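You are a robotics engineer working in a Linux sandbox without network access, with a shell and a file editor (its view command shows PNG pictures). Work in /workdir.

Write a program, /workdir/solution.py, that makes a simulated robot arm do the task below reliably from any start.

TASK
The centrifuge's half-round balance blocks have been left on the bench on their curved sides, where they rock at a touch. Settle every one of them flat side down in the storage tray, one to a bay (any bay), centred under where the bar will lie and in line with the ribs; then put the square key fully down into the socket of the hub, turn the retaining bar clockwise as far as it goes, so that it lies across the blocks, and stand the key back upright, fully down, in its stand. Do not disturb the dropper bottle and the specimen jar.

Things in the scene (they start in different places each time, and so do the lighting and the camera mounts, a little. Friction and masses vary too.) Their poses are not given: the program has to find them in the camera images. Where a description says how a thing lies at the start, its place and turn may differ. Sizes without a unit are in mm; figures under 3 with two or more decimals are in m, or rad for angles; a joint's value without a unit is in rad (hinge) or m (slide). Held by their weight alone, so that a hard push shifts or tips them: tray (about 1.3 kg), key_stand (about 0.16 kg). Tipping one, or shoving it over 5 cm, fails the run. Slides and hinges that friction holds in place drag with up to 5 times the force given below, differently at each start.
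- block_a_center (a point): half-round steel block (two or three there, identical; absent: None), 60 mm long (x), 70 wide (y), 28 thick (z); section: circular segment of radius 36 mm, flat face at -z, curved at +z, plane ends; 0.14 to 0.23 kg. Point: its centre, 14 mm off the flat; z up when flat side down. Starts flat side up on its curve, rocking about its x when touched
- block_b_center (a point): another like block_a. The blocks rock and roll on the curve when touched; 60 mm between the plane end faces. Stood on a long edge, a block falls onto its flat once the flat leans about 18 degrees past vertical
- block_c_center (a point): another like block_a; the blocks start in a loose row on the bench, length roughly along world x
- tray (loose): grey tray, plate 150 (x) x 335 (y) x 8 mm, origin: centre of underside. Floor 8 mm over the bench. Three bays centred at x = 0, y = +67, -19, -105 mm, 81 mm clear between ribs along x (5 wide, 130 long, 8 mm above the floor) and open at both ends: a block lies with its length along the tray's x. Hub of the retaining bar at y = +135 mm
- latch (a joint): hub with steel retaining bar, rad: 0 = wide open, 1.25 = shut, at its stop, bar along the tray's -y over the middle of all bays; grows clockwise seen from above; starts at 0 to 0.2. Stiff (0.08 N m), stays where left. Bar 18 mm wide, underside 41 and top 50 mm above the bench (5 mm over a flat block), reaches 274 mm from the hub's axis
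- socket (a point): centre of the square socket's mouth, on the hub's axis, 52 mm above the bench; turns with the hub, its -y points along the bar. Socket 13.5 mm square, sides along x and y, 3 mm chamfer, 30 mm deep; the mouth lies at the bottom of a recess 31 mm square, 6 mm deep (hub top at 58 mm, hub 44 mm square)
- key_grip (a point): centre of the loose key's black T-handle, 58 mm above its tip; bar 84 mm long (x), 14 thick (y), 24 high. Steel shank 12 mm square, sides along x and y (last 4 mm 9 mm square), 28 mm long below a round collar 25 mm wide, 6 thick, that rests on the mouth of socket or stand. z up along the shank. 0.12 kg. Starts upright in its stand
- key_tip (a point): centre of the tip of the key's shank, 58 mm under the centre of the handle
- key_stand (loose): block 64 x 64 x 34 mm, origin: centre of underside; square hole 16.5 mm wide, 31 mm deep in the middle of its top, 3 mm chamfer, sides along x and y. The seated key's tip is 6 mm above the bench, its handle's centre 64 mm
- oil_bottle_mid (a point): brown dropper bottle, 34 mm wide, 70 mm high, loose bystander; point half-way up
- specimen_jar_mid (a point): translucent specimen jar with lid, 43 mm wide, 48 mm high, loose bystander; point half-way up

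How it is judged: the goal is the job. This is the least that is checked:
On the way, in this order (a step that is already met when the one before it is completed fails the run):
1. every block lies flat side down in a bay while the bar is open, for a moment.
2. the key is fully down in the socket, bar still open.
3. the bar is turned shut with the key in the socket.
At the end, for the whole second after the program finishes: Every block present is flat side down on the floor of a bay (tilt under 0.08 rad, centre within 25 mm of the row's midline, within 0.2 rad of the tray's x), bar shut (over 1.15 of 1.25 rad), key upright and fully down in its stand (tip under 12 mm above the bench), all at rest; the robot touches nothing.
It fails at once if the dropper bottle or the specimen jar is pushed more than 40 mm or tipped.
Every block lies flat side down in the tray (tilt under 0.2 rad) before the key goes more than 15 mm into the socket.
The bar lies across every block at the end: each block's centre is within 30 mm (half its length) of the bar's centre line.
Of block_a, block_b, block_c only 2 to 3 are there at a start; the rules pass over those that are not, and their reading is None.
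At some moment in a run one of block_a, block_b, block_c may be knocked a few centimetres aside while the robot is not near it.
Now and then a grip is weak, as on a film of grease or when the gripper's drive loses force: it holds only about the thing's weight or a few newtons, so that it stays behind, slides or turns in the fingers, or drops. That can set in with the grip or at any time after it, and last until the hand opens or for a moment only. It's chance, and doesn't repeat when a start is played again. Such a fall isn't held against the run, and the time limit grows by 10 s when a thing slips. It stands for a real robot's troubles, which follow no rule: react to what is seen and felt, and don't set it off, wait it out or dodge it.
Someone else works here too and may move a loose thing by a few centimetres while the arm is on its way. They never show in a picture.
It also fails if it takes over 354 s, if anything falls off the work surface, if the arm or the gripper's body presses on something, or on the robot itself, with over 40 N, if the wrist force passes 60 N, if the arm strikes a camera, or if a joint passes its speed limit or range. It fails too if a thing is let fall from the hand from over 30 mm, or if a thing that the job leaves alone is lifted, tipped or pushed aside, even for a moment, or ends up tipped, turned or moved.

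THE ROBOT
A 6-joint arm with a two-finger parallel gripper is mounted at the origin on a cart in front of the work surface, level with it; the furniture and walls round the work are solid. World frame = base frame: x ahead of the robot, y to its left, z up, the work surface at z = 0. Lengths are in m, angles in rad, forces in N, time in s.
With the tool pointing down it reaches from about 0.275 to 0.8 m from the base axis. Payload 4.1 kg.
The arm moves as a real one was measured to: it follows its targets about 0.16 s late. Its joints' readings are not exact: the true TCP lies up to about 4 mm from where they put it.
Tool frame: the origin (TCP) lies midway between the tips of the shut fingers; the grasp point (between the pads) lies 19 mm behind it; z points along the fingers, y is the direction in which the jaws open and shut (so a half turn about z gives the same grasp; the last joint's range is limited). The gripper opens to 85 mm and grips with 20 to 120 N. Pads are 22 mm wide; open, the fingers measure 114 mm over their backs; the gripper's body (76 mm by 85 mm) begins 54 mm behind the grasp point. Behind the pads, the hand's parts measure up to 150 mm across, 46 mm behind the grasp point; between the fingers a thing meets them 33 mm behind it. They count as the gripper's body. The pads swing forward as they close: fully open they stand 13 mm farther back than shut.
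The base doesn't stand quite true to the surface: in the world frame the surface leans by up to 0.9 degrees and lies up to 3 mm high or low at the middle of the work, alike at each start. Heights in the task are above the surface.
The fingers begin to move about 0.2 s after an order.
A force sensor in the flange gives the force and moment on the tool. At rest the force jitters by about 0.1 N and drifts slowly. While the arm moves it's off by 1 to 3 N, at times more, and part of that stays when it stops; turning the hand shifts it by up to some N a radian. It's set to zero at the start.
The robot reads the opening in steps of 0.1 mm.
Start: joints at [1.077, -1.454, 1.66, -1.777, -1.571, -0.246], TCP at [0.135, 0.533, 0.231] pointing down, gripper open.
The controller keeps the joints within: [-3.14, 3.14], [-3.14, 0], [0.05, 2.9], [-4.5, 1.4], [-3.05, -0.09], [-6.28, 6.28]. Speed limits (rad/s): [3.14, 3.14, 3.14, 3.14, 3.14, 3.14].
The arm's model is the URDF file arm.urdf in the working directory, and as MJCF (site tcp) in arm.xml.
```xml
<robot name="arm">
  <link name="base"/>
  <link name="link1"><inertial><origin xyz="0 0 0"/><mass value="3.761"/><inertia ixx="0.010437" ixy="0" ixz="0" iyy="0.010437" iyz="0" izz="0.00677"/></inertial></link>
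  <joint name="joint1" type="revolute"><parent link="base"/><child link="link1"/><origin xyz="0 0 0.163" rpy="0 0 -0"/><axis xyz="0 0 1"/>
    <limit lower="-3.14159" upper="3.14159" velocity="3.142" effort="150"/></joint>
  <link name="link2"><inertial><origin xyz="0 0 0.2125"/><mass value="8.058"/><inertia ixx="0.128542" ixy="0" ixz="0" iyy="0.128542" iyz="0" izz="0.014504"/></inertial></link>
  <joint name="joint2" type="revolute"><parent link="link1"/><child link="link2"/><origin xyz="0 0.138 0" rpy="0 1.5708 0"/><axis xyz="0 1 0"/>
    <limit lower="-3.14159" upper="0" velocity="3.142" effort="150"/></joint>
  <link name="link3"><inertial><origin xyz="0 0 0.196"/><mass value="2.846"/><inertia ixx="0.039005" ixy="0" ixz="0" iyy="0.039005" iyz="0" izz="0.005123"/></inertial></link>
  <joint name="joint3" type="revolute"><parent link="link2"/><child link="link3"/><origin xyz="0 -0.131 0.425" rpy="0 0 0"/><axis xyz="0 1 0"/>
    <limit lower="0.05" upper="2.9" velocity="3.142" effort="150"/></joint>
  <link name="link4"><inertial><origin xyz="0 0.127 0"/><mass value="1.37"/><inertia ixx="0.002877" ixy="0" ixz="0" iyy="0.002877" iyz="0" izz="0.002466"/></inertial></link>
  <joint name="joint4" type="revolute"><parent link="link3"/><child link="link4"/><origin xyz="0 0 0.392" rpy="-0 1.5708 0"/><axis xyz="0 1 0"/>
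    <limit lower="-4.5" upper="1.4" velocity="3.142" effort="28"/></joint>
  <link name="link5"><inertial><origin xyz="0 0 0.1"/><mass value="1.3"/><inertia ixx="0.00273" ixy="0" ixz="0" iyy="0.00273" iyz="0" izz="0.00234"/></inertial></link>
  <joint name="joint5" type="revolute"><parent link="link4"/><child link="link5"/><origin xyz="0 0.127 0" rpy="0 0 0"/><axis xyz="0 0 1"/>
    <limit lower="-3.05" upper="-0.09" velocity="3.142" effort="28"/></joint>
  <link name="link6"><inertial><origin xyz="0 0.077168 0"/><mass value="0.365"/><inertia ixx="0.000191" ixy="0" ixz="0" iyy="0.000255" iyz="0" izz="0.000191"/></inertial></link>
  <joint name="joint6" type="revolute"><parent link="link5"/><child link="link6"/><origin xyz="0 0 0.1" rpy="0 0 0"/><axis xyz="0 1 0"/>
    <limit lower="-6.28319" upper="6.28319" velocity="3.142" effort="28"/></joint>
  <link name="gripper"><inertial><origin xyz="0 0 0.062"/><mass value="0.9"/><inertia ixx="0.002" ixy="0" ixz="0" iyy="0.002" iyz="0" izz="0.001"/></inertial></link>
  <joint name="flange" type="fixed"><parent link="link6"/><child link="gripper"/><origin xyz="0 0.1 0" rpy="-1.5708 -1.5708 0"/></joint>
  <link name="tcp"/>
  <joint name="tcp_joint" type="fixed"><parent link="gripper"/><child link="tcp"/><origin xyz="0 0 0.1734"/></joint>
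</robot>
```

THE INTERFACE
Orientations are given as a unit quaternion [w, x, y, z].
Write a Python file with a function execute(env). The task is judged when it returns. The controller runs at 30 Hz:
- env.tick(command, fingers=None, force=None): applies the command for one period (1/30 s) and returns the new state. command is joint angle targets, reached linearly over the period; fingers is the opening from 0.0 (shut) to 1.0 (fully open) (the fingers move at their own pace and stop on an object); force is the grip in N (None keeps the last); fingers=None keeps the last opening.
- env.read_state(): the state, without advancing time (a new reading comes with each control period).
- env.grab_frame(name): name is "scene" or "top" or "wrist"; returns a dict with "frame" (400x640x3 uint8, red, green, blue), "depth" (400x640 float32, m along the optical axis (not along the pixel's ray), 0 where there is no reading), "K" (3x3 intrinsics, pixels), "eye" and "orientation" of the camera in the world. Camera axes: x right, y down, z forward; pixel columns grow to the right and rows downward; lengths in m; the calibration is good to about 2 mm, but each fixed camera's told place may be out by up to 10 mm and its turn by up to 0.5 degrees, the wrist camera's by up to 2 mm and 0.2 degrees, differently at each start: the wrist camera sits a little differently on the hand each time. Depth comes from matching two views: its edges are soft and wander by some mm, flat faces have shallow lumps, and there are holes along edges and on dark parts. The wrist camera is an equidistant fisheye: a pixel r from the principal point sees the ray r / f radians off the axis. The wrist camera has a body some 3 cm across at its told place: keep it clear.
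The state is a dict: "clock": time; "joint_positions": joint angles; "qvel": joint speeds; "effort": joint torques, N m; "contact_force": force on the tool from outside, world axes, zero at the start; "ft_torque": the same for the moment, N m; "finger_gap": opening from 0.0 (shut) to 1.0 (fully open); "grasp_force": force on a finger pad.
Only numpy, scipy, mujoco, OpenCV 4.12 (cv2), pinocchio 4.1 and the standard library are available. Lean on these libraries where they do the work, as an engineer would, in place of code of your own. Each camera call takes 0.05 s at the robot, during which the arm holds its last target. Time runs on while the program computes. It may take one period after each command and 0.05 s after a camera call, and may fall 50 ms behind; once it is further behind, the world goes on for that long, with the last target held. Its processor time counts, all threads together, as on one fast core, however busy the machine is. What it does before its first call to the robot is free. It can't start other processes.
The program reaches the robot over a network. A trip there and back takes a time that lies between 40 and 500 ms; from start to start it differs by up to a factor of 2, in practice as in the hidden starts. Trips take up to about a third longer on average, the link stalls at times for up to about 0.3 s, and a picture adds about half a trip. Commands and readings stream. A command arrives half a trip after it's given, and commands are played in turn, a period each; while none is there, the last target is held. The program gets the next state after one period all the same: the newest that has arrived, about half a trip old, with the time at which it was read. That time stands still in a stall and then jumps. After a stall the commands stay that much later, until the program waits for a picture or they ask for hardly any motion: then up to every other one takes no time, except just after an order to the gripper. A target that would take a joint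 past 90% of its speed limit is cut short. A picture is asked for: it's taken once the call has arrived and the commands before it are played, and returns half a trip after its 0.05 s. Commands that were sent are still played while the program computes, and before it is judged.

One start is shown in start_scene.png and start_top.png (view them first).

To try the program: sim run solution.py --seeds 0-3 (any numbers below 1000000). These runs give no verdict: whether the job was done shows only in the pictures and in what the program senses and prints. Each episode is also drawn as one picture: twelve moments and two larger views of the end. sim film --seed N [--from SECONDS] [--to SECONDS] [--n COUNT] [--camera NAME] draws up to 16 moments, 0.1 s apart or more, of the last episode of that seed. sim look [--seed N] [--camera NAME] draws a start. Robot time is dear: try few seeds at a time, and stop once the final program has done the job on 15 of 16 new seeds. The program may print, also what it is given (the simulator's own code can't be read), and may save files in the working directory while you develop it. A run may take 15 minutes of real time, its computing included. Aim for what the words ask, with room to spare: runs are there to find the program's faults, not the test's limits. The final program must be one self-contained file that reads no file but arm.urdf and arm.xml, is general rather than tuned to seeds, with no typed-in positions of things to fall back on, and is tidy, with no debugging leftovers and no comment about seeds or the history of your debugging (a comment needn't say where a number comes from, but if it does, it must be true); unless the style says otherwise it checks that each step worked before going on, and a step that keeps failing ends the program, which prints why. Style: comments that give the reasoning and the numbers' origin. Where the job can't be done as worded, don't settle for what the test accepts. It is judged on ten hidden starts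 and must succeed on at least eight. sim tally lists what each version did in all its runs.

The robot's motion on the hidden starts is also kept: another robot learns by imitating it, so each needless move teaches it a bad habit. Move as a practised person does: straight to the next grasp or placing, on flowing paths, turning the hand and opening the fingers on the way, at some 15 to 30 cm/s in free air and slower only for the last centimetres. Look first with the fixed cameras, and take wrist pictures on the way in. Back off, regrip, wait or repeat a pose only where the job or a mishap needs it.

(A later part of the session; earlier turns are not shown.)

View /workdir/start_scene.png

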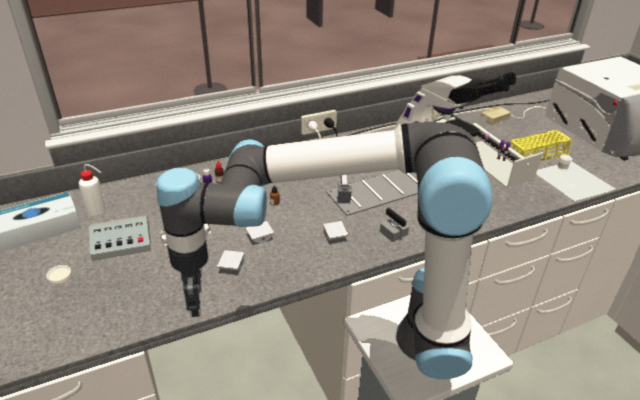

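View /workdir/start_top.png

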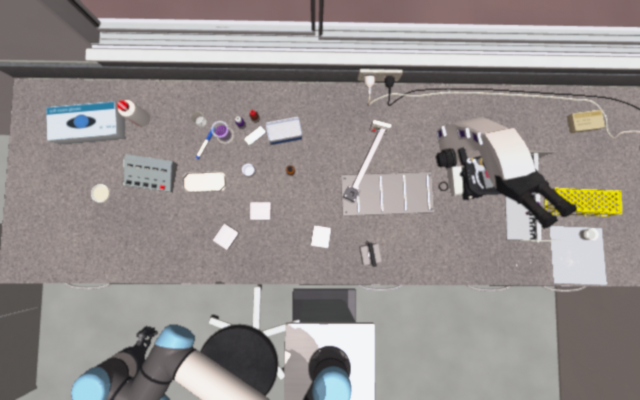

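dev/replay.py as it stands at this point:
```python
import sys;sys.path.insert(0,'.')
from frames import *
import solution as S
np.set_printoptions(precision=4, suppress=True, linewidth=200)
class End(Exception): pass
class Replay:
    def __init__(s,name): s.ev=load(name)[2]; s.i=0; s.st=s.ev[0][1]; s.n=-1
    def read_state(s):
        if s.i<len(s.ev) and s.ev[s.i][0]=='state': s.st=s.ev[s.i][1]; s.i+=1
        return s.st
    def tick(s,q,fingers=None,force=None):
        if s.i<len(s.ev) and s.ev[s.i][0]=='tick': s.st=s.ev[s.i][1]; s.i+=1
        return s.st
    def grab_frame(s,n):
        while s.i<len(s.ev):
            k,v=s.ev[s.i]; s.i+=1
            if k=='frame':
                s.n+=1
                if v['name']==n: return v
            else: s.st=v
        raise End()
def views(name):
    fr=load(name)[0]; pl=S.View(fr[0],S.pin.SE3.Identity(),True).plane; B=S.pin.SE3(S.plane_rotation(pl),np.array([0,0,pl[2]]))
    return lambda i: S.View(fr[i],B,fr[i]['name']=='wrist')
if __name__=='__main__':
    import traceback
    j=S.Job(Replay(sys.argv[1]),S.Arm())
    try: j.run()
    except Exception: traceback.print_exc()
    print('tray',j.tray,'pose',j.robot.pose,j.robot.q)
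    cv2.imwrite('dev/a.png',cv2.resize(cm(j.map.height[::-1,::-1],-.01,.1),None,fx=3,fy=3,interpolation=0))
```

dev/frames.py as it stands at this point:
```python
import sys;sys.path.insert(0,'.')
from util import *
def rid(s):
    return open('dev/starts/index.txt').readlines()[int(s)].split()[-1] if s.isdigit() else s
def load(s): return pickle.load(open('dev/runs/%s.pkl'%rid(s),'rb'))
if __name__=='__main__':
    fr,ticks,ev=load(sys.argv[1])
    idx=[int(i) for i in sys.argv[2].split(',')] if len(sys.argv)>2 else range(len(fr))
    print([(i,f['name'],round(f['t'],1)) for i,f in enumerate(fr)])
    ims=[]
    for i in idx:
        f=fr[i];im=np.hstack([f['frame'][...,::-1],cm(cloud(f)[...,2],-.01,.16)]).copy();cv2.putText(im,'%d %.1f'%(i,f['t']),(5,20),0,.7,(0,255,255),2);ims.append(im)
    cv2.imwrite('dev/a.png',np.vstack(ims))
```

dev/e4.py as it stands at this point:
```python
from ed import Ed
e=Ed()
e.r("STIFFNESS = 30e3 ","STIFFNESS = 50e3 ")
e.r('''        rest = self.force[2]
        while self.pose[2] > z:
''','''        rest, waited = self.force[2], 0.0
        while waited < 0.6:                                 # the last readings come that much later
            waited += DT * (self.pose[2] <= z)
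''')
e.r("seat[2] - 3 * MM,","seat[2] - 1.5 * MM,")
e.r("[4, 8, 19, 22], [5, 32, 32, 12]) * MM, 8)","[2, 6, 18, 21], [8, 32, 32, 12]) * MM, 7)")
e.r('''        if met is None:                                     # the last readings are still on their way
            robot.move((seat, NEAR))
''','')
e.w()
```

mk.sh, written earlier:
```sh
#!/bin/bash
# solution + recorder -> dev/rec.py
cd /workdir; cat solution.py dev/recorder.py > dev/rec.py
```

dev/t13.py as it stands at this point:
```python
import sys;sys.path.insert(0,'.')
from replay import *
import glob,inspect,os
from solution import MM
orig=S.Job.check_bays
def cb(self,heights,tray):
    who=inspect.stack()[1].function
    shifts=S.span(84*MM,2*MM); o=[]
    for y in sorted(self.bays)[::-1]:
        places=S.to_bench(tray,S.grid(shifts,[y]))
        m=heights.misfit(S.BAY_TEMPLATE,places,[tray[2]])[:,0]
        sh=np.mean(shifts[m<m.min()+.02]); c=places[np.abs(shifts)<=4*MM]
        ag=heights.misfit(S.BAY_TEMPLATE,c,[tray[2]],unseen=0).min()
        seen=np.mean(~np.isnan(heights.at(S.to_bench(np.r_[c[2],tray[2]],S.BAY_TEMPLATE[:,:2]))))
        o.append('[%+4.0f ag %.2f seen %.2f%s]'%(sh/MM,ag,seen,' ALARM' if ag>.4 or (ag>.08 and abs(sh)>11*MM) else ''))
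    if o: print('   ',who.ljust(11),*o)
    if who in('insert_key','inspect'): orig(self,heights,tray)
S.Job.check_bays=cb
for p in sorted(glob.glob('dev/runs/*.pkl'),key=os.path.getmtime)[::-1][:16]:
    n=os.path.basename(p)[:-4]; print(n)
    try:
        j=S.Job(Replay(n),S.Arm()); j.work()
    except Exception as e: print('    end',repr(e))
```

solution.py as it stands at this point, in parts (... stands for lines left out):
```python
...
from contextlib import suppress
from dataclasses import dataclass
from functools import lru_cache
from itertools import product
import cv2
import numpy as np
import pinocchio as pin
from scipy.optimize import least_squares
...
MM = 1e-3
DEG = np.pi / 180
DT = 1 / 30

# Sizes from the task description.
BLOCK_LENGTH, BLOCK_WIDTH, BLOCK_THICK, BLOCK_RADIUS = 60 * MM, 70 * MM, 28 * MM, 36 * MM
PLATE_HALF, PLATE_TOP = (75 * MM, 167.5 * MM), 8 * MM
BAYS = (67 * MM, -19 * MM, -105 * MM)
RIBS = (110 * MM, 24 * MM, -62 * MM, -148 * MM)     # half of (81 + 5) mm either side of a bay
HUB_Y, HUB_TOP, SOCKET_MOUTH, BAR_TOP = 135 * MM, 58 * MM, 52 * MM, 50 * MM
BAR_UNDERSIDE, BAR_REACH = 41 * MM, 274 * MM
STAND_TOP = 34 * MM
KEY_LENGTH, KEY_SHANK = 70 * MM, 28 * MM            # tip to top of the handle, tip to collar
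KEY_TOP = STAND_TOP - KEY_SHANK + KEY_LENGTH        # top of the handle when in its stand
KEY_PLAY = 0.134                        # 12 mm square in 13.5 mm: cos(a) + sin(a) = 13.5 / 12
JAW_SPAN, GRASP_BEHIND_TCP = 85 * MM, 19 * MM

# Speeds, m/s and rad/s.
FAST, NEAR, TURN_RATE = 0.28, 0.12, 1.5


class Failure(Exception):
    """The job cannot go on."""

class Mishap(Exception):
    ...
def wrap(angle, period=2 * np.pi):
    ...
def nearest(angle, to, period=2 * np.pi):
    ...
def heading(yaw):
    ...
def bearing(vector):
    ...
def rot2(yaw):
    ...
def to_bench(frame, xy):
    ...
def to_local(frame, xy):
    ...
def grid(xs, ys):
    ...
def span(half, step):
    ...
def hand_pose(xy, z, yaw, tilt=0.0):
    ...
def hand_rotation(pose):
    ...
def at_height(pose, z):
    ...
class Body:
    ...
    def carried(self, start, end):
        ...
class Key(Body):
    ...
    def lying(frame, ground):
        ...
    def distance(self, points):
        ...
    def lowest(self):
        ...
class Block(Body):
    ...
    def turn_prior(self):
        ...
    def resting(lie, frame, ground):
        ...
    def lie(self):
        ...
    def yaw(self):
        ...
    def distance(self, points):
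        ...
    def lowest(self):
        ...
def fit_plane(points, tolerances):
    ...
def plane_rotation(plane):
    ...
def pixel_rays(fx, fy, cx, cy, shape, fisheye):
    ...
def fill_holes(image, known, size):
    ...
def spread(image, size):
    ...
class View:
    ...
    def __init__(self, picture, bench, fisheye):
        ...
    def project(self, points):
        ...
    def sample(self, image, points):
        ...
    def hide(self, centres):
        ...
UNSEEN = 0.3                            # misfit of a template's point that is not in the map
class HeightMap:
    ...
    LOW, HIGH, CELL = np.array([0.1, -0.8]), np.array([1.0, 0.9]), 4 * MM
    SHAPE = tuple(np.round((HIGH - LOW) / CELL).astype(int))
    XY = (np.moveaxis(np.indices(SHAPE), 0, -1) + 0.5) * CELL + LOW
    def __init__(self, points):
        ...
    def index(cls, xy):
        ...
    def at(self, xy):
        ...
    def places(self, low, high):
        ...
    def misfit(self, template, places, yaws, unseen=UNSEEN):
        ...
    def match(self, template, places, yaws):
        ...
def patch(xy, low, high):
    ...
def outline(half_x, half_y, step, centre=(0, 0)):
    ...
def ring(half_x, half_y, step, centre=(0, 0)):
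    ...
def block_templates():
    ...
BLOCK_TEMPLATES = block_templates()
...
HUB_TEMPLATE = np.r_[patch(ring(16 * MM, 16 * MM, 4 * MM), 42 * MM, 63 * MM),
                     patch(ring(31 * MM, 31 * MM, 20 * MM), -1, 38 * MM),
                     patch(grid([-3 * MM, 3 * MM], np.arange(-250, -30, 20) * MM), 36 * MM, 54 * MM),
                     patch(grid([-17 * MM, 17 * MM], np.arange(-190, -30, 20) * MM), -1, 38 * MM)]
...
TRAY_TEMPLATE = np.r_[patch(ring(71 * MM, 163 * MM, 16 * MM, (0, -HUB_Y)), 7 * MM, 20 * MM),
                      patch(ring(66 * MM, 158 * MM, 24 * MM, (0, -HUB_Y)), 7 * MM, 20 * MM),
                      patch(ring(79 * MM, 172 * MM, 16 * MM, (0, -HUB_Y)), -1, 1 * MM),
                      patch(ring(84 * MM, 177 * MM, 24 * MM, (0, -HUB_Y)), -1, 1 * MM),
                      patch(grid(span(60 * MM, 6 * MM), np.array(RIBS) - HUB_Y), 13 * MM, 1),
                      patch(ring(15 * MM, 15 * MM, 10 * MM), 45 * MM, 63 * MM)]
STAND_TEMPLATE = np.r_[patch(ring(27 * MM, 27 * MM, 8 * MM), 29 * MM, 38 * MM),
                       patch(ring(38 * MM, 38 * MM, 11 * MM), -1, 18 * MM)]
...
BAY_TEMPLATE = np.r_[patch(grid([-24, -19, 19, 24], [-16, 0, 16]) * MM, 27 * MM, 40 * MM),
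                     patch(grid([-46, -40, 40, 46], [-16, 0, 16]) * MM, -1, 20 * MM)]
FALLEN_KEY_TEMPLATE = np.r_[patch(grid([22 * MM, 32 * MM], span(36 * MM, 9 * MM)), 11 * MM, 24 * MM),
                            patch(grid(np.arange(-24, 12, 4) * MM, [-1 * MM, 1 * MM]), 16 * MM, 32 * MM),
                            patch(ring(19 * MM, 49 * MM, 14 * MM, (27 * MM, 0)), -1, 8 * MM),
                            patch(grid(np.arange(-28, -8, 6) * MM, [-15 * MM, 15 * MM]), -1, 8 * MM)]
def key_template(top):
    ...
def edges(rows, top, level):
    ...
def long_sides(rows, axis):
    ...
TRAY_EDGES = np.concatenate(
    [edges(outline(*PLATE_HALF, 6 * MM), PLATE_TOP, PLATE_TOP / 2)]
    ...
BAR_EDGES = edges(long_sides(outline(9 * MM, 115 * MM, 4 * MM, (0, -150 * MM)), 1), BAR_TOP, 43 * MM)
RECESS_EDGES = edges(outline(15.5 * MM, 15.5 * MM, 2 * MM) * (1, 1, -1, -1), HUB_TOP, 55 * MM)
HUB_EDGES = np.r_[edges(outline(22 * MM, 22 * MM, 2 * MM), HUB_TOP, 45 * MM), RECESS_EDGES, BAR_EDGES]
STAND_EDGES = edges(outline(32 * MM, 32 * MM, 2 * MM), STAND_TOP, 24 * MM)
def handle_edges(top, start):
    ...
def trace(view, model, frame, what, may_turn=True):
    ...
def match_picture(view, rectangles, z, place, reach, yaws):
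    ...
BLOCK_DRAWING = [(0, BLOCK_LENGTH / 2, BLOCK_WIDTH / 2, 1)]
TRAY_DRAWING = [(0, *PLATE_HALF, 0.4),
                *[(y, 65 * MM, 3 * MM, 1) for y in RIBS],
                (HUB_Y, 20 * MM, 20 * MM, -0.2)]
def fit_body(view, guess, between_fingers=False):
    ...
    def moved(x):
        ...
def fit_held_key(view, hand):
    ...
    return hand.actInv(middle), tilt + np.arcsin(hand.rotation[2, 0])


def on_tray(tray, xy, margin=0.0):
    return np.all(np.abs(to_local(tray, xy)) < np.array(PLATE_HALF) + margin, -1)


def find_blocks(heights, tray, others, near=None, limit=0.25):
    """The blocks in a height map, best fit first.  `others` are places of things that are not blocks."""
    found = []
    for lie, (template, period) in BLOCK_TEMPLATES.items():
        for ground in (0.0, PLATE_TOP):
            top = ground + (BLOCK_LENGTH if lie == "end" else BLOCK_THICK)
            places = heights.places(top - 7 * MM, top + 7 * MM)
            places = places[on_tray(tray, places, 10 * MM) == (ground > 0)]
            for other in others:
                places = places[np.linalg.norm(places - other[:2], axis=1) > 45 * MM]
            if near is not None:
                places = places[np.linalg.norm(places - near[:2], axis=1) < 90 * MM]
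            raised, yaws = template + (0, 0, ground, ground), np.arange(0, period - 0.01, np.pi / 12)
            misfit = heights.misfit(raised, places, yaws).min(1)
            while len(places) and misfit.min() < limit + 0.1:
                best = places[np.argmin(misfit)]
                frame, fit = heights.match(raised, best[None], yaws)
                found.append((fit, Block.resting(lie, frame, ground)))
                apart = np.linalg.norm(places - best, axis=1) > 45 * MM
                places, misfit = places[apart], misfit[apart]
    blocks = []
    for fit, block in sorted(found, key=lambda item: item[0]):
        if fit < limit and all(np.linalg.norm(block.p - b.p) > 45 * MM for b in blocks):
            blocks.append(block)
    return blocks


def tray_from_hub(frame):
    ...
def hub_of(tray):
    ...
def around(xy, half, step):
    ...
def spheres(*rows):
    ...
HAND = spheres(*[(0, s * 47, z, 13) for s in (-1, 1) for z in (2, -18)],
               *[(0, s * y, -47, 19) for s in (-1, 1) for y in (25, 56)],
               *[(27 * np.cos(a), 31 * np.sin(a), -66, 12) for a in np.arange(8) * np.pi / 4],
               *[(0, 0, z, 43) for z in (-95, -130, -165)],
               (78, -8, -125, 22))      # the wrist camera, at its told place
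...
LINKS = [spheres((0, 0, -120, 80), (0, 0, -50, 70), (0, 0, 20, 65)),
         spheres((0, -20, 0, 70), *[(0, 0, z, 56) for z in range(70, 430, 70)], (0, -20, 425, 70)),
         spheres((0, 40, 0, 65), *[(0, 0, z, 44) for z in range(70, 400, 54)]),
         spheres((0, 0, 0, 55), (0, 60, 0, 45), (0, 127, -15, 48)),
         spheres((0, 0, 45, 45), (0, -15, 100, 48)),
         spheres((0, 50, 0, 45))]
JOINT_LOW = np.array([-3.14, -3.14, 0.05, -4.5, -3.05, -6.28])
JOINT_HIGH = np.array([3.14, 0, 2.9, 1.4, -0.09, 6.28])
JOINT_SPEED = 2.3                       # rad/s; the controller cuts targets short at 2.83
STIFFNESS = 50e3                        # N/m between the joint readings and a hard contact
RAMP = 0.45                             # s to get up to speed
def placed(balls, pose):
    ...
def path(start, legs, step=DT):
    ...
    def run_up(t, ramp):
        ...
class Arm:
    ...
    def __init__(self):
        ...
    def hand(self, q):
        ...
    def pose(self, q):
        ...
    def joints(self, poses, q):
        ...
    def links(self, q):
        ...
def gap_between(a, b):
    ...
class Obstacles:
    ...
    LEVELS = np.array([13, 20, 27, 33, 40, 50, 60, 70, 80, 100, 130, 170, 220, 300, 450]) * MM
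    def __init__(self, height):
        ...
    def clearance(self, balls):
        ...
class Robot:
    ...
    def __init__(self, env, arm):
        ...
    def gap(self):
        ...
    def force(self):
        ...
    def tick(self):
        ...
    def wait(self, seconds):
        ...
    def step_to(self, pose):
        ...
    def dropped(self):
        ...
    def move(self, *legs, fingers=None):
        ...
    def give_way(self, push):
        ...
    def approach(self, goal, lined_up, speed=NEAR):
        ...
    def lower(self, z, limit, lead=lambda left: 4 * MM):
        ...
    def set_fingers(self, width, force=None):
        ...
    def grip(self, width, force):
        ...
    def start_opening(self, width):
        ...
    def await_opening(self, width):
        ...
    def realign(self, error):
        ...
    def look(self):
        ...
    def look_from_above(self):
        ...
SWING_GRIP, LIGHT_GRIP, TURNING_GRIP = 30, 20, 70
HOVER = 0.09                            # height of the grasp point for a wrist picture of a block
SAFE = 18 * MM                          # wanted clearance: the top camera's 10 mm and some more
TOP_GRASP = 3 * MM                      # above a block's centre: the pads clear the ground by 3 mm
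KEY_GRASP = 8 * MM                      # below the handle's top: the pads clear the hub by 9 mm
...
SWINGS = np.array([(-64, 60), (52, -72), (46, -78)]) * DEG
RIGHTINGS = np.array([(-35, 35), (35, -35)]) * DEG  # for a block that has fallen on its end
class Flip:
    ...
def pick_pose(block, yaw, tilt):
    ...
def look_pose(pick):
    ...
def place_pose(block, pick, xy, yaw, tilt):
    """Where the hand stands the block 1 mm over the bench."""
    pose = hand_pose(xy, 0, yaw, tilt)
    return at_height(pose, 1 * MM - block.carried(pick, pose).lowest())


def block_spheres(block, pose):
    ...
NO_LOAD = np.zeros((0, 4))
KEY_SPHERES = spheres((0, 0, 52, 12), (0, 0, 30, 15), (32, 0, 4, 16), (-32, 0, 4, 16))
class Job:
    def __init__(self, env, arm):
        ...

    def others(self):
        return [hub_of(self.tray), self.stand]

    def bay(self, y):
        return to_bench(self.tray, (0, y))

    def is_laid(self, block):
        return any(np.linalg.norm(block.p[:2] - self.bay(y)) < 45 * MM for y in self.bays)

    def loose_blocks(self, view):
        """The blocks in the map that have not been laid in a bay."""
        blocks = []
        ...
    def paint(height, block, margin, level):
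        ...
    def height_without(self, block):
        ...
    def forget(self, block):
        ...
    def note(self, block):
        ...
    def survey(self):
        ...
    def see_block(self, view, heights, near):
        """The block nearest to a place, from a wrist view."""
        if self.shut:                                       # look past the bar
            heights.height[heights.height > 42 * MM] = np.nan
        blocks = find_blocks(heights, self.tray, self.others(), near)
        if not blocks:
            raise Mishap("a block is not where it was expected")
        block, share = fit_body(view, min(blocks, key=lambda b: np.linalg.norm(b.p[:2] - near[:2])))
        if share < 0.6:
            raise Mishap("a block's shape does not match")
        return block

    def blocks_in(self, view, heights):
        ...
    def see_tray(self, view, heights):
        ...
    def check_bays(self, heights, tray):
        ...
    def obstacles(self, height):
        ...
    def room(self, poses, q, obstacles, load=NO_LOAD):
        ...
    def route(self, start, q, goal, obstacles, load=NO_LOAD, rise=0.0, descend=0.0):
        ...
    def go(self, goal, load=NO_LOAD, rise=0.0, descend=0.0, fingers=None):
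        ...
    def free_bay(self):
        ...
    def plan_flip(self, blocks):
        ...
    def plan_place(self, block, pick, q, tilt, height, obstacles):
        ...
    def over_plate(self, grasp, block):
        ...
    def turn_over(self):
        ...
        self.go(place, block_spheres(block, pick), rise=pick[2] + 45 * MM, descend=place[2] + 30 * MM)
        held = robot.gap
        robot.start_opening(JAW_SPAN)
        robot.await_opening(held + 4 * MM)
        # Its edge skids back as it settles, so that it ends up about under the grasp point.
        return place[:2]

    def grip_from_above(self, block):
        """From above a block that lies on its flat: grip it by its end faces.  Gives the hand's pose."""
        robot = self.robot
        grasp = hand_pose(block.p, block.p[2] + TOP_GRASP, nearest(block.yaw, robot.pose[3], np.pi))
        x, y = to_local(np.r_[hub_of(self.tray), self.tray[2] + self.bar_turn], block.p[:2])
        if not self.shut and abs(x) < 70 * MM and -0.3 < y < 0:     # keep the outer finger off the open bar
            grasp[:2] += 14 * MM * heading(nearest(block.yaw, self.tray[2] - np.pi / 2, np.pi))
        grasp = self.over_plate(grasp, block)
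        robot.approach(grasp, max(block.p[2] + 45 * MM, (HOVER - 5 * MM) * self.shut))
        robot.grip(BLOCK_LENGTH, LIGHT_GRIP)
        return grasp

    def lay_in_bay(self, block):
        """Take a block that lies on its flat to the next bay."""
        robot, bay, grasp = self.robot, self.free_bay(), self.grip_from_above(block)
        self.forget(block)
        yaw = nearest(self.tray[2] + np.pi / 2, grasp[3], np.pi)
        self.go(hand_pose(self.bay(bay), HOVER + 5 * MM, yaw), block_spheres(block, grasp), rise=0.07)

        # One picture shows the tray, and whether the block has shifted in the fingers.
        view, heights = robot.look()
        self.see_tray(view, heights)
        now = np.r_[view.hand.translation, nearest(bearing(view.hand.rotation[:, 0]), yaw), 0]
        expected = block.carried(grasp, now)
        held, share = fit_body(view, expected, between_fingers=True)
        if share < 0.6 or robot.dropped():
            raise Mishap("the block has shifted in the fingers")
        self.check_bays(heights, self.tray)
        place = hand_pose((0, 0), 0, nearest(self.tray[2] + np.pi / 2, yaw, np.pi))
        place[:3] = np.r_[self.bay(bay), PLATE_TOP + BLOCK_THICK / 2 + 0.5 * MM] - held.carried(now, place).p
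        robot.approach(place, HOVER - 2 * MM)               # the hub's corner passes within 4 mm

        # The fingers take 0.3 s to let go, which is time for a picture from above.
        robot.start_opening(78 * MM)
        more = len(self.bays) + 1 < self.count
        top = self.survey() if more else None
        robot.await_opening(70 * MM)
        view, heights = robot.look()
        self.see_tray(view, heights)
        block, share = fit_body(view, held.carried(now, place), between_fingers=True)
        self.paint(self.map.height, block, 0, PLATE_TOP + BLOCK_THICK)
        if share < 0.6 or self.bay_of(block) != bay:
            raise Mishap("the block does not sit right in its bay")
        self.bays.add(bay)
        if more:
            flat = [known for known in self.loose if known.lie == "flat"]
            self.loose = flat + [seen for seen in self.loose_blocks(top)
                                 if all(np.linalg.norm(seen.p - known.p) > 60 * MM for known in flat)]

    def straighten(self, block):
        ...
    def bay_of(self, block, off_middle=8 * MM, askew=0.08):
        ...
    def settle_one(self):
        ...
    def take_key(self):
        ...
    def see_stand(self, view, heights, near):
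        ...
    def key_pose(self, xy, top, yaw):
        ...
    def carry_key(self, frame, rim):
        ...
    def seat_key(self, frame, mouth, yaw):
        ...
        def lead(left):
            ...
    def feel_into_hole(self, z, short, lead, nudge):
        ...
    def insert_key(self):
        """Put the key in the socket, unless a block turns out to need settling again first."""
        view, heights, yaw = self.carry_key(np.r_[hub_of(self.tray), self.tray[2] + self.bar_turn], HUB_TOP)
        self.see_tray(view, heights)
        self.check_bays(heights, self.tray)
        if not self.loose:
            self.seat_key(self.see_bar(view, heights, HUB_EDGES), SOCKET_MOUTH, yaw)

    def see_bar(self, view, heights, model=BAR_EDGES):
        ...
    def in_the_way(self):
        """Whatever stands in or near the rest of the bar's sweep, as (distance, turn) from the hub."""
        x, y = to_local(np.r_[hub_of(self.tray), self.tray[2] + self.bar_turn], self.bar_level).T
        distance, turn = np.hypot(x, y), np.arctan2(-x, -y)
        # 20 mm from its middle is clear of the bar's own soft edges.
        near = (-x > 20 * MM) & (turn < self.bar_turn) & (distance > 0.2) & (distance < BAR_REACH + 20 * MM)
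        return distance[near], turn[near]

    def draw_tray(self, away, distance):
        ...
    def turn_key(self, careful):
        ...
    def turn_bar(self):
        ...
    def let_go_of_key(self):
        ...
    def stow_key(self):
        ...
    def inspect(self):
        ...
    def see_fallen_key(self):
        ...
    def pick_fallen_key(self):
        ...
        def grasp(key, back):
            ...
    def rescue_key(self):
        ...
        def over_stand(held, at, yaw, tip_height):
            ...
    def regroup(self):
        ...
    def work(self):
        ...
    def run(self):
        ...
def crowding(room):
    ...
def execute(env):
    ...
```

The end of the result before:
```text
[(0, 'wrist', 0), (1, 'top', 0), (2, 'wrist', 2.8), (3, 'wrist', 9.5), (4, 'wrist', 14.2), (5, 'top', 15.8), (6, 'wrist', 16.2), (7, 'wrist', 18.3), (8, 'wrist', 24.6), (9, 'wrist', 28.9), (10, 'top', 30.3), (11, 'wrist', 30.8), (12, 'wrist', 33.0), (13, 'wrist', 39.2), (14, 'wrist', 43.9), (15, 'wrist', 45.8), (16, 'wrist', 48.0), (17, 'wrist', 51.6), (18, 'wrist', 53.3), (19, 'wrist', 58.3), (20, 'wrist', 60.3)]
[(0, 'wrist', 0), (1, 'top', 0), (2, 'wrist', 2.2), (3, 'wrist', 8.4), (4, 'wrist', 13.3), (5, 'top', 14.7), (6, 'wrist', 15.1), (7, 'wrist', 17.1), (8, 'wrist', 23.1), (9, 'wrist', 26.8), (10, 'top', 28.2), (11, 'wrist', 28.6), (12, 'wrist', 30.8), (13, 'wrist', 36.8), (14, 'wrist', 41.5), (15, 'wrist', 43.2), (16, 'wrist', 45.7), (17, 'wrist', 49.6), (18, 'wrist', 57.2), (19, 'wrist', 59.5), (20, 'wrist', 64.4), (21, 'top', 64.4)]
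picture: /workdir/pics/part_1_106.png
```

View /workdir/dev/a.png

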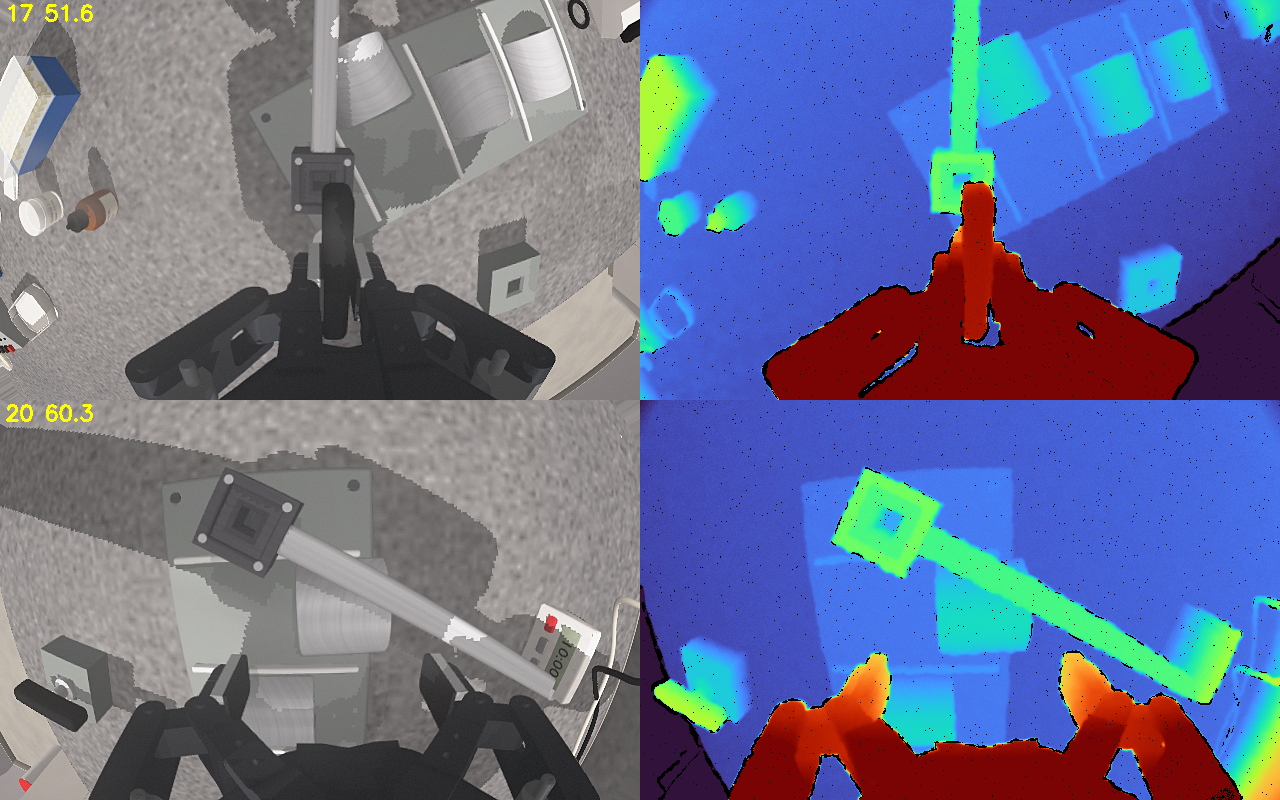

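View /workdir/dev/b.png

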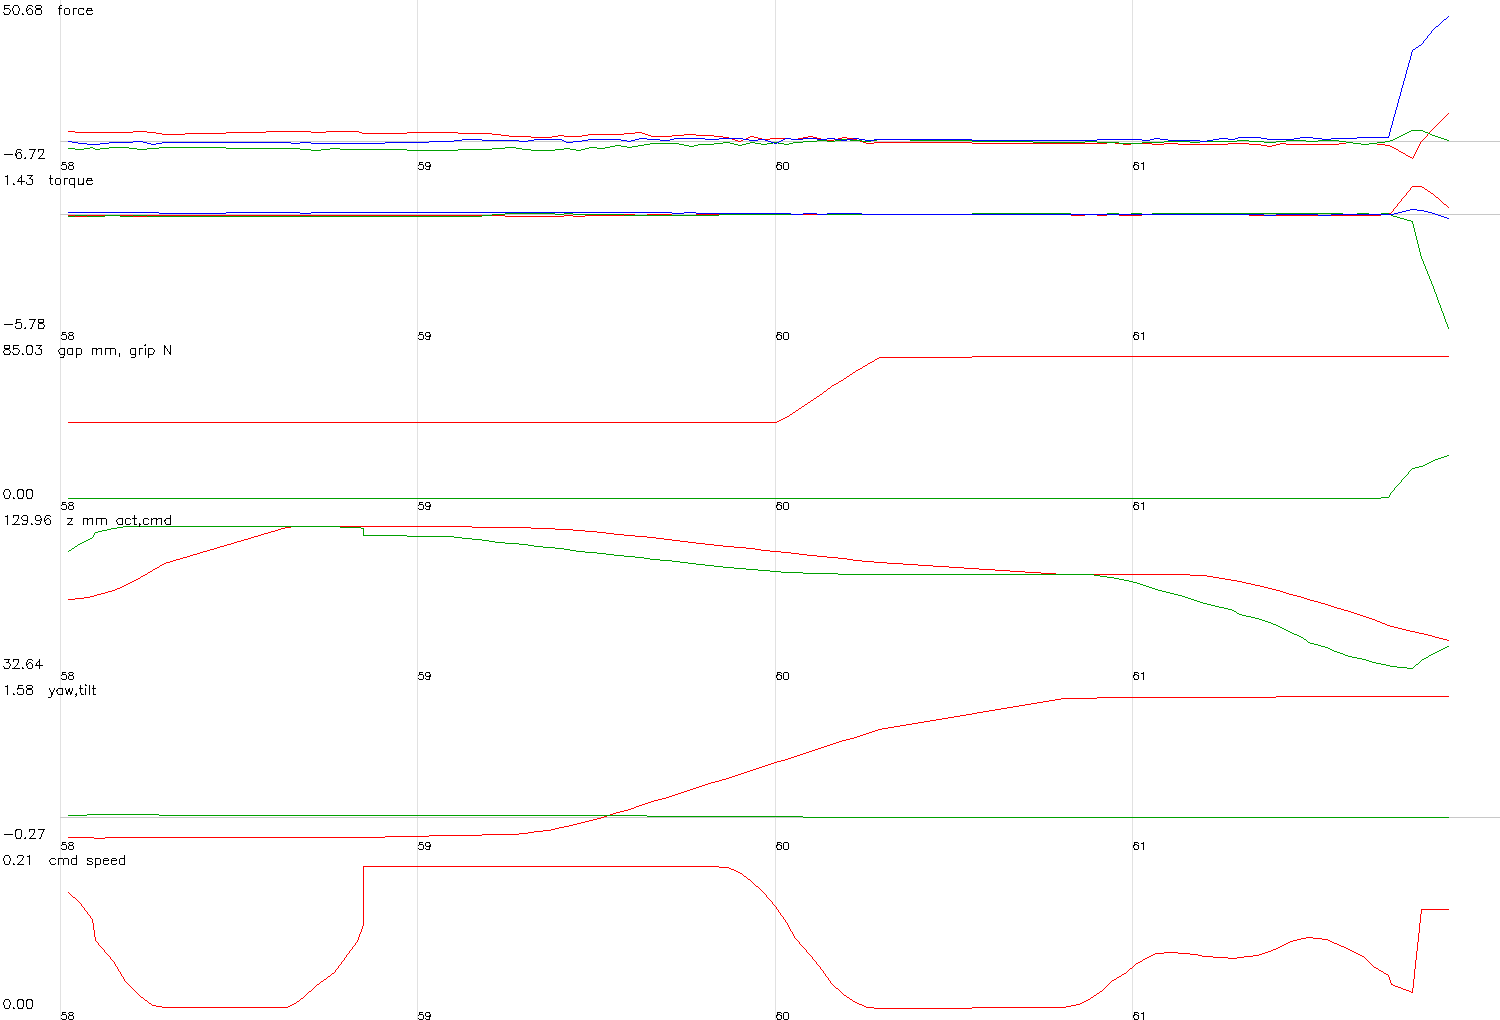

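```bash
cd /workdir && python3 - <<'EOF'
import sys;sys.path.insert(0,'dev');sys.path.insert(0,'.')
from replay import *
arm=S.Arm()
for n,a,b in (('0.395360',26.2,27.1),('0.395360',7.5,8.5),('0.404977',38.6,39.3)):
    print(n)
    for q,f,_,st in load(n)[1]:
        if a<st['clock']<b: print('%.2f'%st['clock'],np.round(st['contact_force'],1),'gap %.1f grip %.0f z %.1f cmd %.1f'%(st['finger_gap']*85,st['grasp_force'],arm.pose(st['joint_positions'])[2]*1e3,arm.pose(q)[2]*1e3))
EOF
sed -i "s/against = /ag = /; s/ag>.08 and abs(sh)>11/ag>.08 and abs(sh)>13/; s/\[:16\]/[:4]/" dev/t13.py; python3 dev/t13.py; python3 dev/frames.py 0.404977 18,20,21 >/dev/null
```

View /workdir/dev/a.png

```text
0.395360
26.23 [-0.  -0.5  0.2] gap 85.0 grip 0 z 23.8 cmd 21.4
26.24 [-0.4 -0.2  0.2] gap 85.0 grip 0 z 23.3 cmd 21.4
26.27 [-0.6 -0.4  0.1] gap 85.0 grip 0 z 22.7 cmd 21.4
26.32 [-0.4 -0.1 -0. ] gap 85.0 grip 0 z 22.1 cmd 21.4
26.33 [-0.9 -0.2  0.2] gap 85.0 grip 0 z 22.0 cmd 21.4
26.38 [-0.1 -0.1  0.4] gap 85.0 grip 0 z 21.7 cmd 21.4
26.43 [-0.3  0.1  0.7] gap 85.0 grip 0 z 21.6 cmd 21.4
26.46 [-0.3  0.3  0.2] gap 81.7 grip 0 z 21.5 cmd 21.4
26.49 [-0.2  0.3  0.1] gap 77.3 grip 0 z 21.5 cmd 21.4
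26.52 [-0.3  0.4  0.4] gap 74.0 grip 0 z 21.4 cmd 21.4
26.56 [-0.4  0.3  0.3] gap 68.3 grip 0 z 21.4 cmd 21.4
26.59 [-2.4 -0.1  6. ] gap 63.5 grip 2 z 21.4 cmd 21.4
26.62 [-6.2 -0.1 22.3] gap 59.5 grip 20 z 21.4 cmd 21.4
26.66 [ 0.1 -0.1  0.4] gap 59.3 grip 24 z 21.5 cmd 21.4
26.68 [-1.1  0.1  2.9] gap 59.3 grip 24 z 21.5 cmd 21.4
26.71 [-1.  -0.1  2.6] gap 59.3 grip 24 z 21.5 cmd 21.7
26.76 [-0.8 -0.1  3. ] gap 59.3 grip 24 z 21.5 cmd 22.6
26.78 [-1.3 -0.1  2.9] gap 59.3 grip 24 z 21.5 cmd 24.3
26.81 [-1.1 -0.2  3. ] gap 59.3 grip 24 z 21.5 cmd 27.0
26.85 [-0.9 -0.1  3. ] gap 59.3 grip 24 z 21.5 cmd 30.6
26.88 [-1.   0.1  2.8] gap 59.3 grip 24 z 21.5 cmd 35.4
26.92 [-0.6 -0.4  1.2] gap 59.3 grip 24 z 21.5 cmd 41.2
26.95 [-0.2 -0.  -0.7] gap 59.3 grip 24 z 21.6 cmd 47.9
26.99 [-0.3  0.2 -2.5] gap 59.3 grip 24 z 21.8 cmd 55.2
27.02 [-0.   0.1 -2.3] gap 59.3 grip 24 z 22.1 cmd 63.1
27.06 [-0.2  0.4 -2.4] gap 59.3 grip 24 z 23.4 cmd 71.1
27.09 [-0.1 -0.  -3. ] gap 59.3 grip 24 z 25.1 cmd 79.0
0.395360
7.52 [-0.1 -3.5  0.3] gap 59.0 grip 38 z 75.4 cmd 51.2
7.55 [-0.7 -3.6  0.4] gap 59.0 grip 38 z 74.8 cmd 49.6
7.58 [-0.2 -4.2  0.7] gap 59.0 grip 38 z 73.8 cmd 48.5
7.62 [-1.2 -4.2  1.5] gap 59.0 grip 38 z 72.1 cmd 47.8
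7.65 [-0.6 -3.8  0.7] gap 59.0 grip 38 z 70.8 cmd 47.5
7.69 [-0.7 -3.3  1.2] gap 59.0 grip 38 z 68.3 cmd 47.4
7.71 [-0.7 -3.2  1.5] gap 59.0 grip 38 z 67.1 cmd 47.4
7.76 [-0.3 -3.4  0.9] gap 59.0 grip 38 z 63.5 cmd 47.4
7.79 [-0.3 -4.3  0.8] gap 59.0 grip 38 z 60.9 cmd 47.4
7.83 [-0.7 -3.4  0.5] gap 59.0 grip 38 z 58.5 cmd 47.4
7.85 [-1.4 -3.7  0.8] gap 59.0 grip 38 z 56.7 cmd 47.4
7.88 [-0.5 -3.1  1. ] gap 59.0 grip 38 z 54.6 cmd 47.4
7.92 [-1.1 -3.2  1.1] gap 59.0 grip 38 z 52.7 cmd 47.4
7.94 [-1.  -2.9  0.7] gap 59.0 grip 38 z 51.5 cmd 47.4
7.97 [-0.8 -3.4  0.4] gap 59.0 grip 38 z 50.3 cmd 47.4
8.03 [-3.9 -7.  17.4] gap 59.0 grip 39 z 49.2 cmd 47.4
8.06 [-5.2 -7.9 22.2] gap 59.0 grip 39 z 49.0 cmd 47.4
8.09 [-6.1 -8.3 24.8] gap 59.0 grip 39 z 48.9 cmd 47.4
8.12 [-6.5 -8.4 27.2] gap 59.0 grip 39 z 48.8 cmd 47.4
8.15 [-1.7 -5.2 13.3] gap 59.6 grip 13 z 48.8 cmd 47.4
8.18 [-0.9 -3.7  3.1] gap 63.8 grip 0 z 48.2 cmd 47.4
8.22 [-0.8 -3.6  2.8] gap 69.5 grip 0 z 47.8 cmd 47.4
8.25 [-1.  -3.5  3.1] gap 73.0 grip 0 z 47.6 cmd 47.4
8.28 [-0.6 -3.5  3. ] gap 77.4 grip 0 z 47.5 cmd 47.6
8.32 [-1.1 -3.7  3. ] gap 81.7 grip 0 z 47.5 cmd 47.9
8.36 [-0.7 -3.5  3.3] gap 84.8 grip 0 z 47.4 cmd 48.3
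8.39 [-1.1 -3.2  3.3] gap 85.0 grip 0 z 47.4 cmd 49.0
8.42 [-0.9 -3.6  3.6] gap 85.0 grip 0 z 47.4 cmd 49.9
8.45 [-1.  -3.5  3.3] gap 85.0 grip 0 z 47.4 cmd 50.9
8.49 [-0.5 -3.6  3.5] gap 85.0 grip 0 z 47.4 cmd 52.2
0.404977
38.61 [ 0.9  1.  -0.3] gap 85.0 grip 0 z 21.1 cmd 20.1
38.64 [ 1.   0.6 -0.2] gap 85.0 grip 0 z 20.8 cmd 20.1
38.67 [1.2 0.9 0.1] gap 85.0 grip 0 z 20.5 cmd 20.1
38.71 [1.3 0.9 0.1] gap 85.0 grip 0 z 20.4 cmd 20.1
38.74 [ 1.   0.8 -0.3] gap 84.5 grip 0 z 20.3 cmd 20.1
38.77 [ 1.5  0.7 -0.2] gap 81.7 grip 0 z 20.3 cmd 20.1
38.81 [1.  1.  0.2] gap 76.3 grip 0 z 20.2 cmd 20.1
38.84 [1.4 0.9 0.2] gap 71.8 grip 0 z 20.2 cmd 20.1
38.88 [ 1.2  1.2 -0.2] gap 67.1 grip 0 z 20.2 cmd 20.1
38.91 [1.6 1.2 0.1] gap 62.4 grip 0 z 20.1 cmd 20.1
38.93 [-2.6  0.7 18.3] gap 59.4 grip 21 z 20.1 cmd 20.1
38.98 [0.9 0.5 2. ] gap 59.4 grip 25 z 20.3 cmd 20.1
39.00 [1.3 0.8 2.1] gap 59.4 grip 25 z 20.3 cmd 20.2
39.04 [1.5 0.6 1.7] gap 59.4 grip 25 z 20.3 cmd 20.5
39.06 [1.2 0.6 1.7] gap 59.4 grip 25 z 20.3 cmd 21.4
39.10 [0.9 0.5 2. ] gap 59.4 grip 25 z 20.3 cmd 23.1
39.13 [1.3 0.9 2.1] gap 59.4 grip 25 z 20.3 cmd 25.7
39.17 [1.4 0.8 1.7] gap 59.4 grip 25 z 20.3 cmd 29.4
39.20 [ 2.3  0.8 -0. ] gap 59.4 grip 25 z 20.3 cmd 34.2
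39.23 [ 1.8  0.9 -2.2] gap 59.4 grip 24 z 20.3 cmd 40.0
39.27 [ 1.3  0.8 -3. ] gap 59.4 grip 24 z 20.5 cmd 46.6
0.404977
    lay_in_bay  [  +3 ag 0.00 seen 1.00]
    lay_in_bay  [  +1 ag 0.00 seen 0.17] [  +3 ag 0.00 seen 1.00]
    take_key    [  +3 ag 0.00 seen 0.92] [  +4 ag 0.00 seen 0.96] [  +3 ag 0.00 seen 0.96]
    insert_key  [  -1 ag 0.00 seen 1.00] [  +0 ag 0.00 seen 1.00] [  -1 ag 0.00 seen 1.00]
    inspect     [  -4 ag 0.03 seen 1.00] [  -6 ag 0.15 seen 1.00] [  +9 ag 0.24 seen 1.00]
0.395360
    lay_in_bay  [  +1 ag 0.00 seen 1.00]
    lay_in_bay  [  +3 ag 0.00 seen 0.17] [  +2 ag 0.00 seen 1.00]
    take_key    [ +13 ag 0.04 seen 0.38] [  -3 ag 0.00 seen 0.25] [  -3 ag 0.00 seen 0.25]
    insert_key  [ +48 ag 0.58 seen 1.00 ALARM] [  -1 ag 0.00 seen 1.00] [  -3 ag 0.00 seen 1.00]
    end Mishap('the hand ran into something')
0.407719
    lay_in_bay  [  +1 ag 0.00 seen 1.00]
    take_key    [ -12 ag 0.15 seen 0.92] [  +5 ag 0.00 seen 0.96]
    insert_key  [ -33 ag 0.29 seen 0.58 ALARM] [ -25 ag 0.00 seen 0.12]
    take_key    [  +5 ag 0.00 seen 0.54] [ -10 ag 0.00 seen 0.12]
    insert_key  [  +0 ag 0.00 seen 0.58] [  -1 ag 0.00 seen 0.12]
Something stands in the bar's way: drawing the hub 16 mm away.
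    inspect     [  -4 ag 0.01 seen 1.00] [  +1 ag 0.01 seen 1.00]
0.437144
    lay_in_bay  [ +16 ag 0.29 seen 1.00 ALARM]
    end Failure('the fingers do not open')
```

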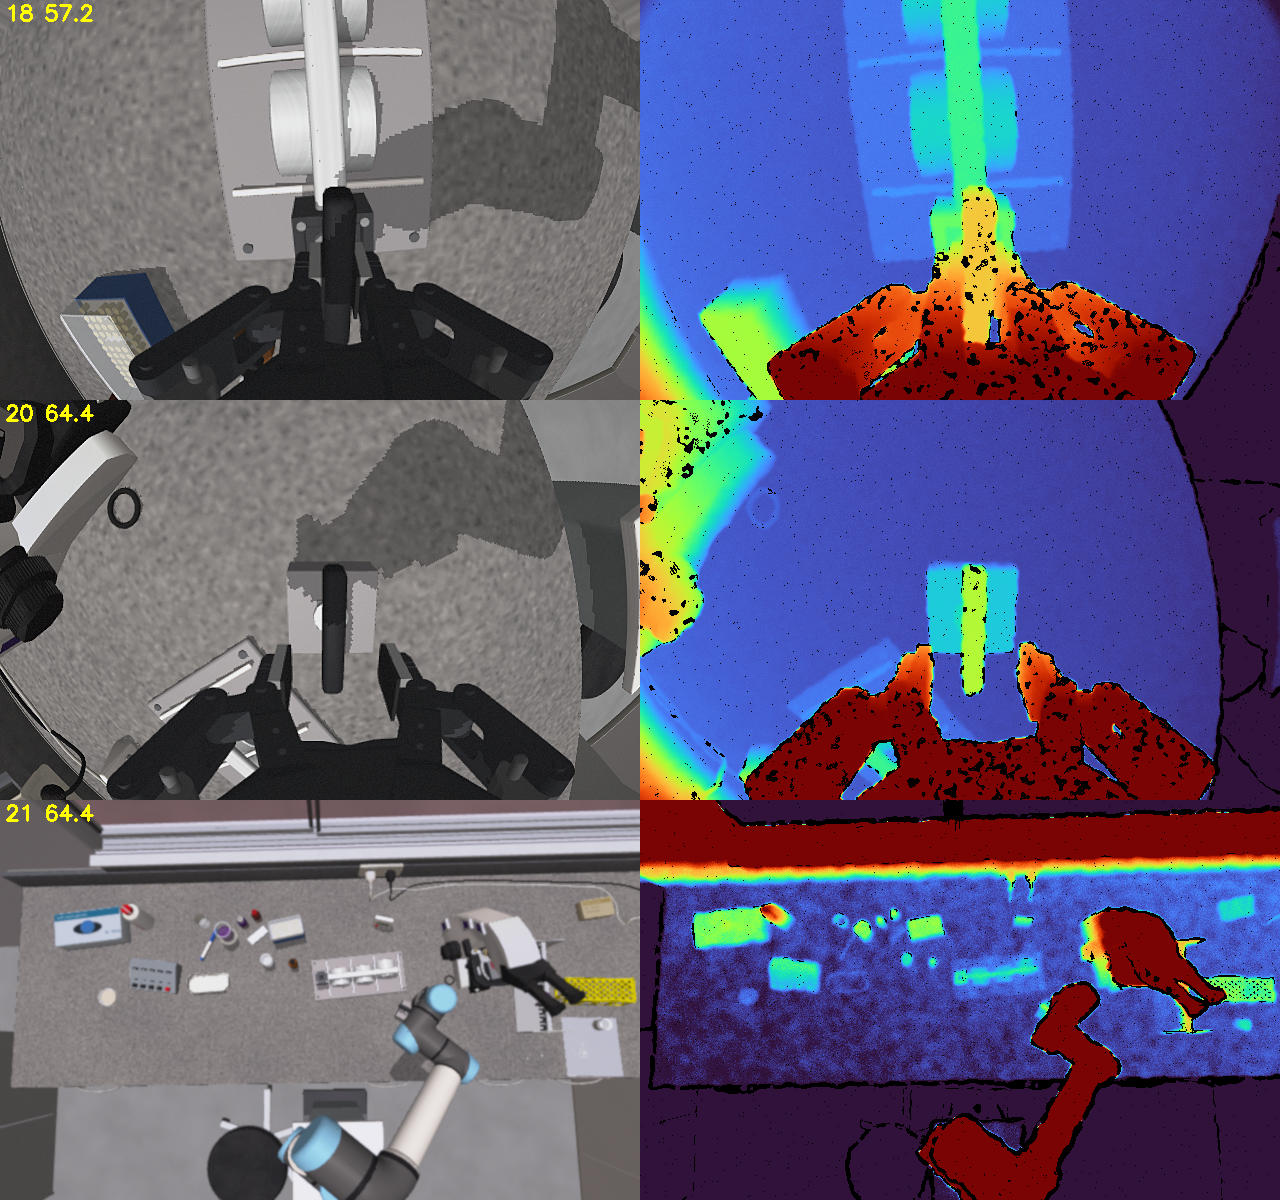

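```bash
cd /workdir && cat > dev/e4.py <<'EOF'
s = open('solution.py').read()
def r(a, b, n=1):
    global s
    assert s.count(a) == n, (s.count(a), a)
    s = s.replace(a, b)
a=s.index('    def grip_from_above'); b=s.index('    def lay_in_bay')
s=s[:a]+'''    def bar_frame(self):
        return np.r_[hub_of(self.tray), self.tray[2] + self.bar_turn]

    def room_by_bar(self, grasp, opening):
        """Least distance across from the bar to a finger, 27 mm wide, as it closes on a block."""
        across = np.linspace(BLOCK_LENGTH / 2, opening / 2 + FINGER_THICK, 4)
        fingers = to_bench(grasp[[0, 1, 3]], grid(span(13.5 * MM, 13.5 * MM), np.r_[-across, across]))
        x, y = to_local(self.bar_frame(), fingers).T
        return np.hypot(x, y - np.clip(y, -BAR_REACH, 0)).min() - BAR_WIDTH / 2

    def grip_from_above(self, block):
        """From above a block that lies on its flat: grip it by its end faces.  Gives the hand's pose."""
        robot = self.robot
        yaw = nearest(block.yaw, robot.pose[3], np.pi)
        grasp = self.over_plate(hand_pose(block.p, block.p[2] + TOP_GRASP, yaw), block)
        if self.room_by_bar(grasp, JAW_SPAN) > 8 * MM:
            robot.approach(grasp, max(block.p[2] + 45 * MM, (BAR_TOP + 25 * MM) * self.shut))
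        else:
            # Next to the bar: open less, grip off the middle, stay over the ribs and feel the way down.
            opening = BLOCK_LENGTH + 12 * MM
            grasps = [hand_pose(block.p[:2] + shift * heading(yaw), block.p[2] + TOP_GRASP + 5 * MM, yaw)
                      for shift in sorted(span(28 * MM, 2 * MM), key=abs)]
            grasp = max(grasps, key=lambda pose: min(self.room_by_bar(pose, opening), 6 * MM))
            if self.room_by_bar(grasp, opening) < 1 * MM:
                raise Failure("a block lies too far under the bar to be gripped")
            robot.move((at_height(grasp, BAR_TOP + 16 * MM), NEAR), fingers=opening)
            if robot.lower(grasp[2], 8) is not None:
                raise Mishap("a finger came down on something")
        robot.grip(BLOCK_LENGTH, LIGHT_GRIP)
        return grasp

'''+s[b:]
r("BAR_UNDERSIDE, BAR_REACH = 41 * MM, 274 * MM","BAR_UNDERSIDE, BAR_WIDTH, BAR_REACH = 41 * MM, 18 * MM, 274 * MM")
r("JAW_SPAN, GRASP_BEHIND_TCP = 85 * MM, 19 * MM\n","JAW_SPAN, GRASP_BEHIND_TCP = 85 * MM, 19 * MM\nFINGER_THICK = (114 * MM - JAW_SPAN) / 2\n")
r("self.carry_key(np.r_[hub_of(self.tray), self.tray[2] + self.bar_turn], HUB_TOP)","self.carry_key(self.bar_frame(), HUB_TOP)")
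r("to_local(np.r_[hub_of(self.tray), self.tray[2] + self.bar_turn], self.bar_level)","to_local(self.bar_frame(), self.bar_level)")
r('''    def bar_frame(self):
        return np.r_[hub_of(self.tray), self.tray[2] + self.bar_turn]

''','')
r('''    def is_laid(self''','''    def bar_frame(self):
        return np.r_[hub_of(self.tray), self.tray[2] + self.bar_turn]

    def is_laid(self''')
r('''            self.see_tray(view, heights)
        block = self.see_block(view, heights, near)
''','''            self.see_tray(view, heights)
            with suppress(Mishap):                          # the hand may hide it
                self.see_bar(view, heights)
        block = self.see_block(view, heights, near)
''')
r("find_blocks(heights, self.tray, self.others(), near)","find_blocks(heights, self.tray, self.others(), near, 0.35 if self.shut else 0.25)")
r('''    """Where the hand stands the block 1 mm over the bench."""''','''    """Where the hand lets go of the block: 2.5 mm up, as the swing changes the arm's height error."""''')
r("at_height(pose, 1 * MM - block.carried","at_height(pose, 2.5 * MM - block.carried")
open('solution.py', 'w').write(s)
EOF
python3 dev/e4.py; awk 'length>110{print FNR": "length}' solution.py; grep -n "limit=0.25" solution.py; sed -n '/def see_bar/,/def in_the_way/p' solution.py; bash dev/mk.sh; sim run dev/rec.py --seeds 106
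```

```text
556:def find_blocks(heights, tray, others, near=None, limit=0.25):
    def see_bar(self, view, heights, model=BAR_EDGES):
        """The hub's frame, and from it the turn that the bar has still to go."""
        hub, _ = heights.match(HUB_TEMPLATE, hub_of(self.tray)[None], self.tray[2] + 0.6 + span(0.8, 0.04))
        hub = trace(view, model, np.r_[hub_of(self.tray), hub[2]], "hub")
        self.bar_turn = hub[2] - self.tray[2]
        return hub

    def in_the_way(self):
seed 106: ran (91.37 s, 0.75 s of it while the program computed)
  peaks (forces smoothed over 0.04 s; joint_speed as a share of its limit): {'wrist_N': 20.8, 'joint_speed': 0.54}; upsets: ['block_a knocked at 47.7 s']
  printed:
      turn_over 0.0-8.1 peak 10 N at 8.1 bays 0
      lay_in_bay 9.4-16.1 peak 22 N at 11.5 bays 1
      turn_over 16.1-23.2 peak 12 N at 20.2 bays 1
      lay_in_bay 24.4-30.6 peak 29 N at 26.4 bays 2
      turn_over 30.6-38.0 peak 9 N at 34.9 bays 2
      lay_in_bay 39.1-45.7 peak 22 N at 41.2 bays 3
      take_key 45.7-49.9 peak 6 N at 49.2 bays 3
      insert_key 49.9-51.5 peak 6 N at 50.6 bays 2
      stow_key 51.5-58.2 peak 17 N at 57.2 bays 2
      straighten 60.2-68.4 peak 8 N at 66.5 bays 2
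      take_key 69.2-73.2 peak 6 N at 72.4 bays 3
      insert_key 73.2-78.9 peak 12 N at 78.9 bays 3
      turn_key 78.9-82.2 peak 13 N at 79.0 bays 3
      stow_key 82.2-89.2 peak 22 N at 88.2 bays 3
      inspect 89.2-89.2 peak 0 N at 89.2 bays 3
    89.2 Done: the blocks lie in the tray, the bar is shut and the key is in its stand.
    rec 0.395360
seed 106 drawn, picture: /workdir/pics/film_61_106.png
1 run
```

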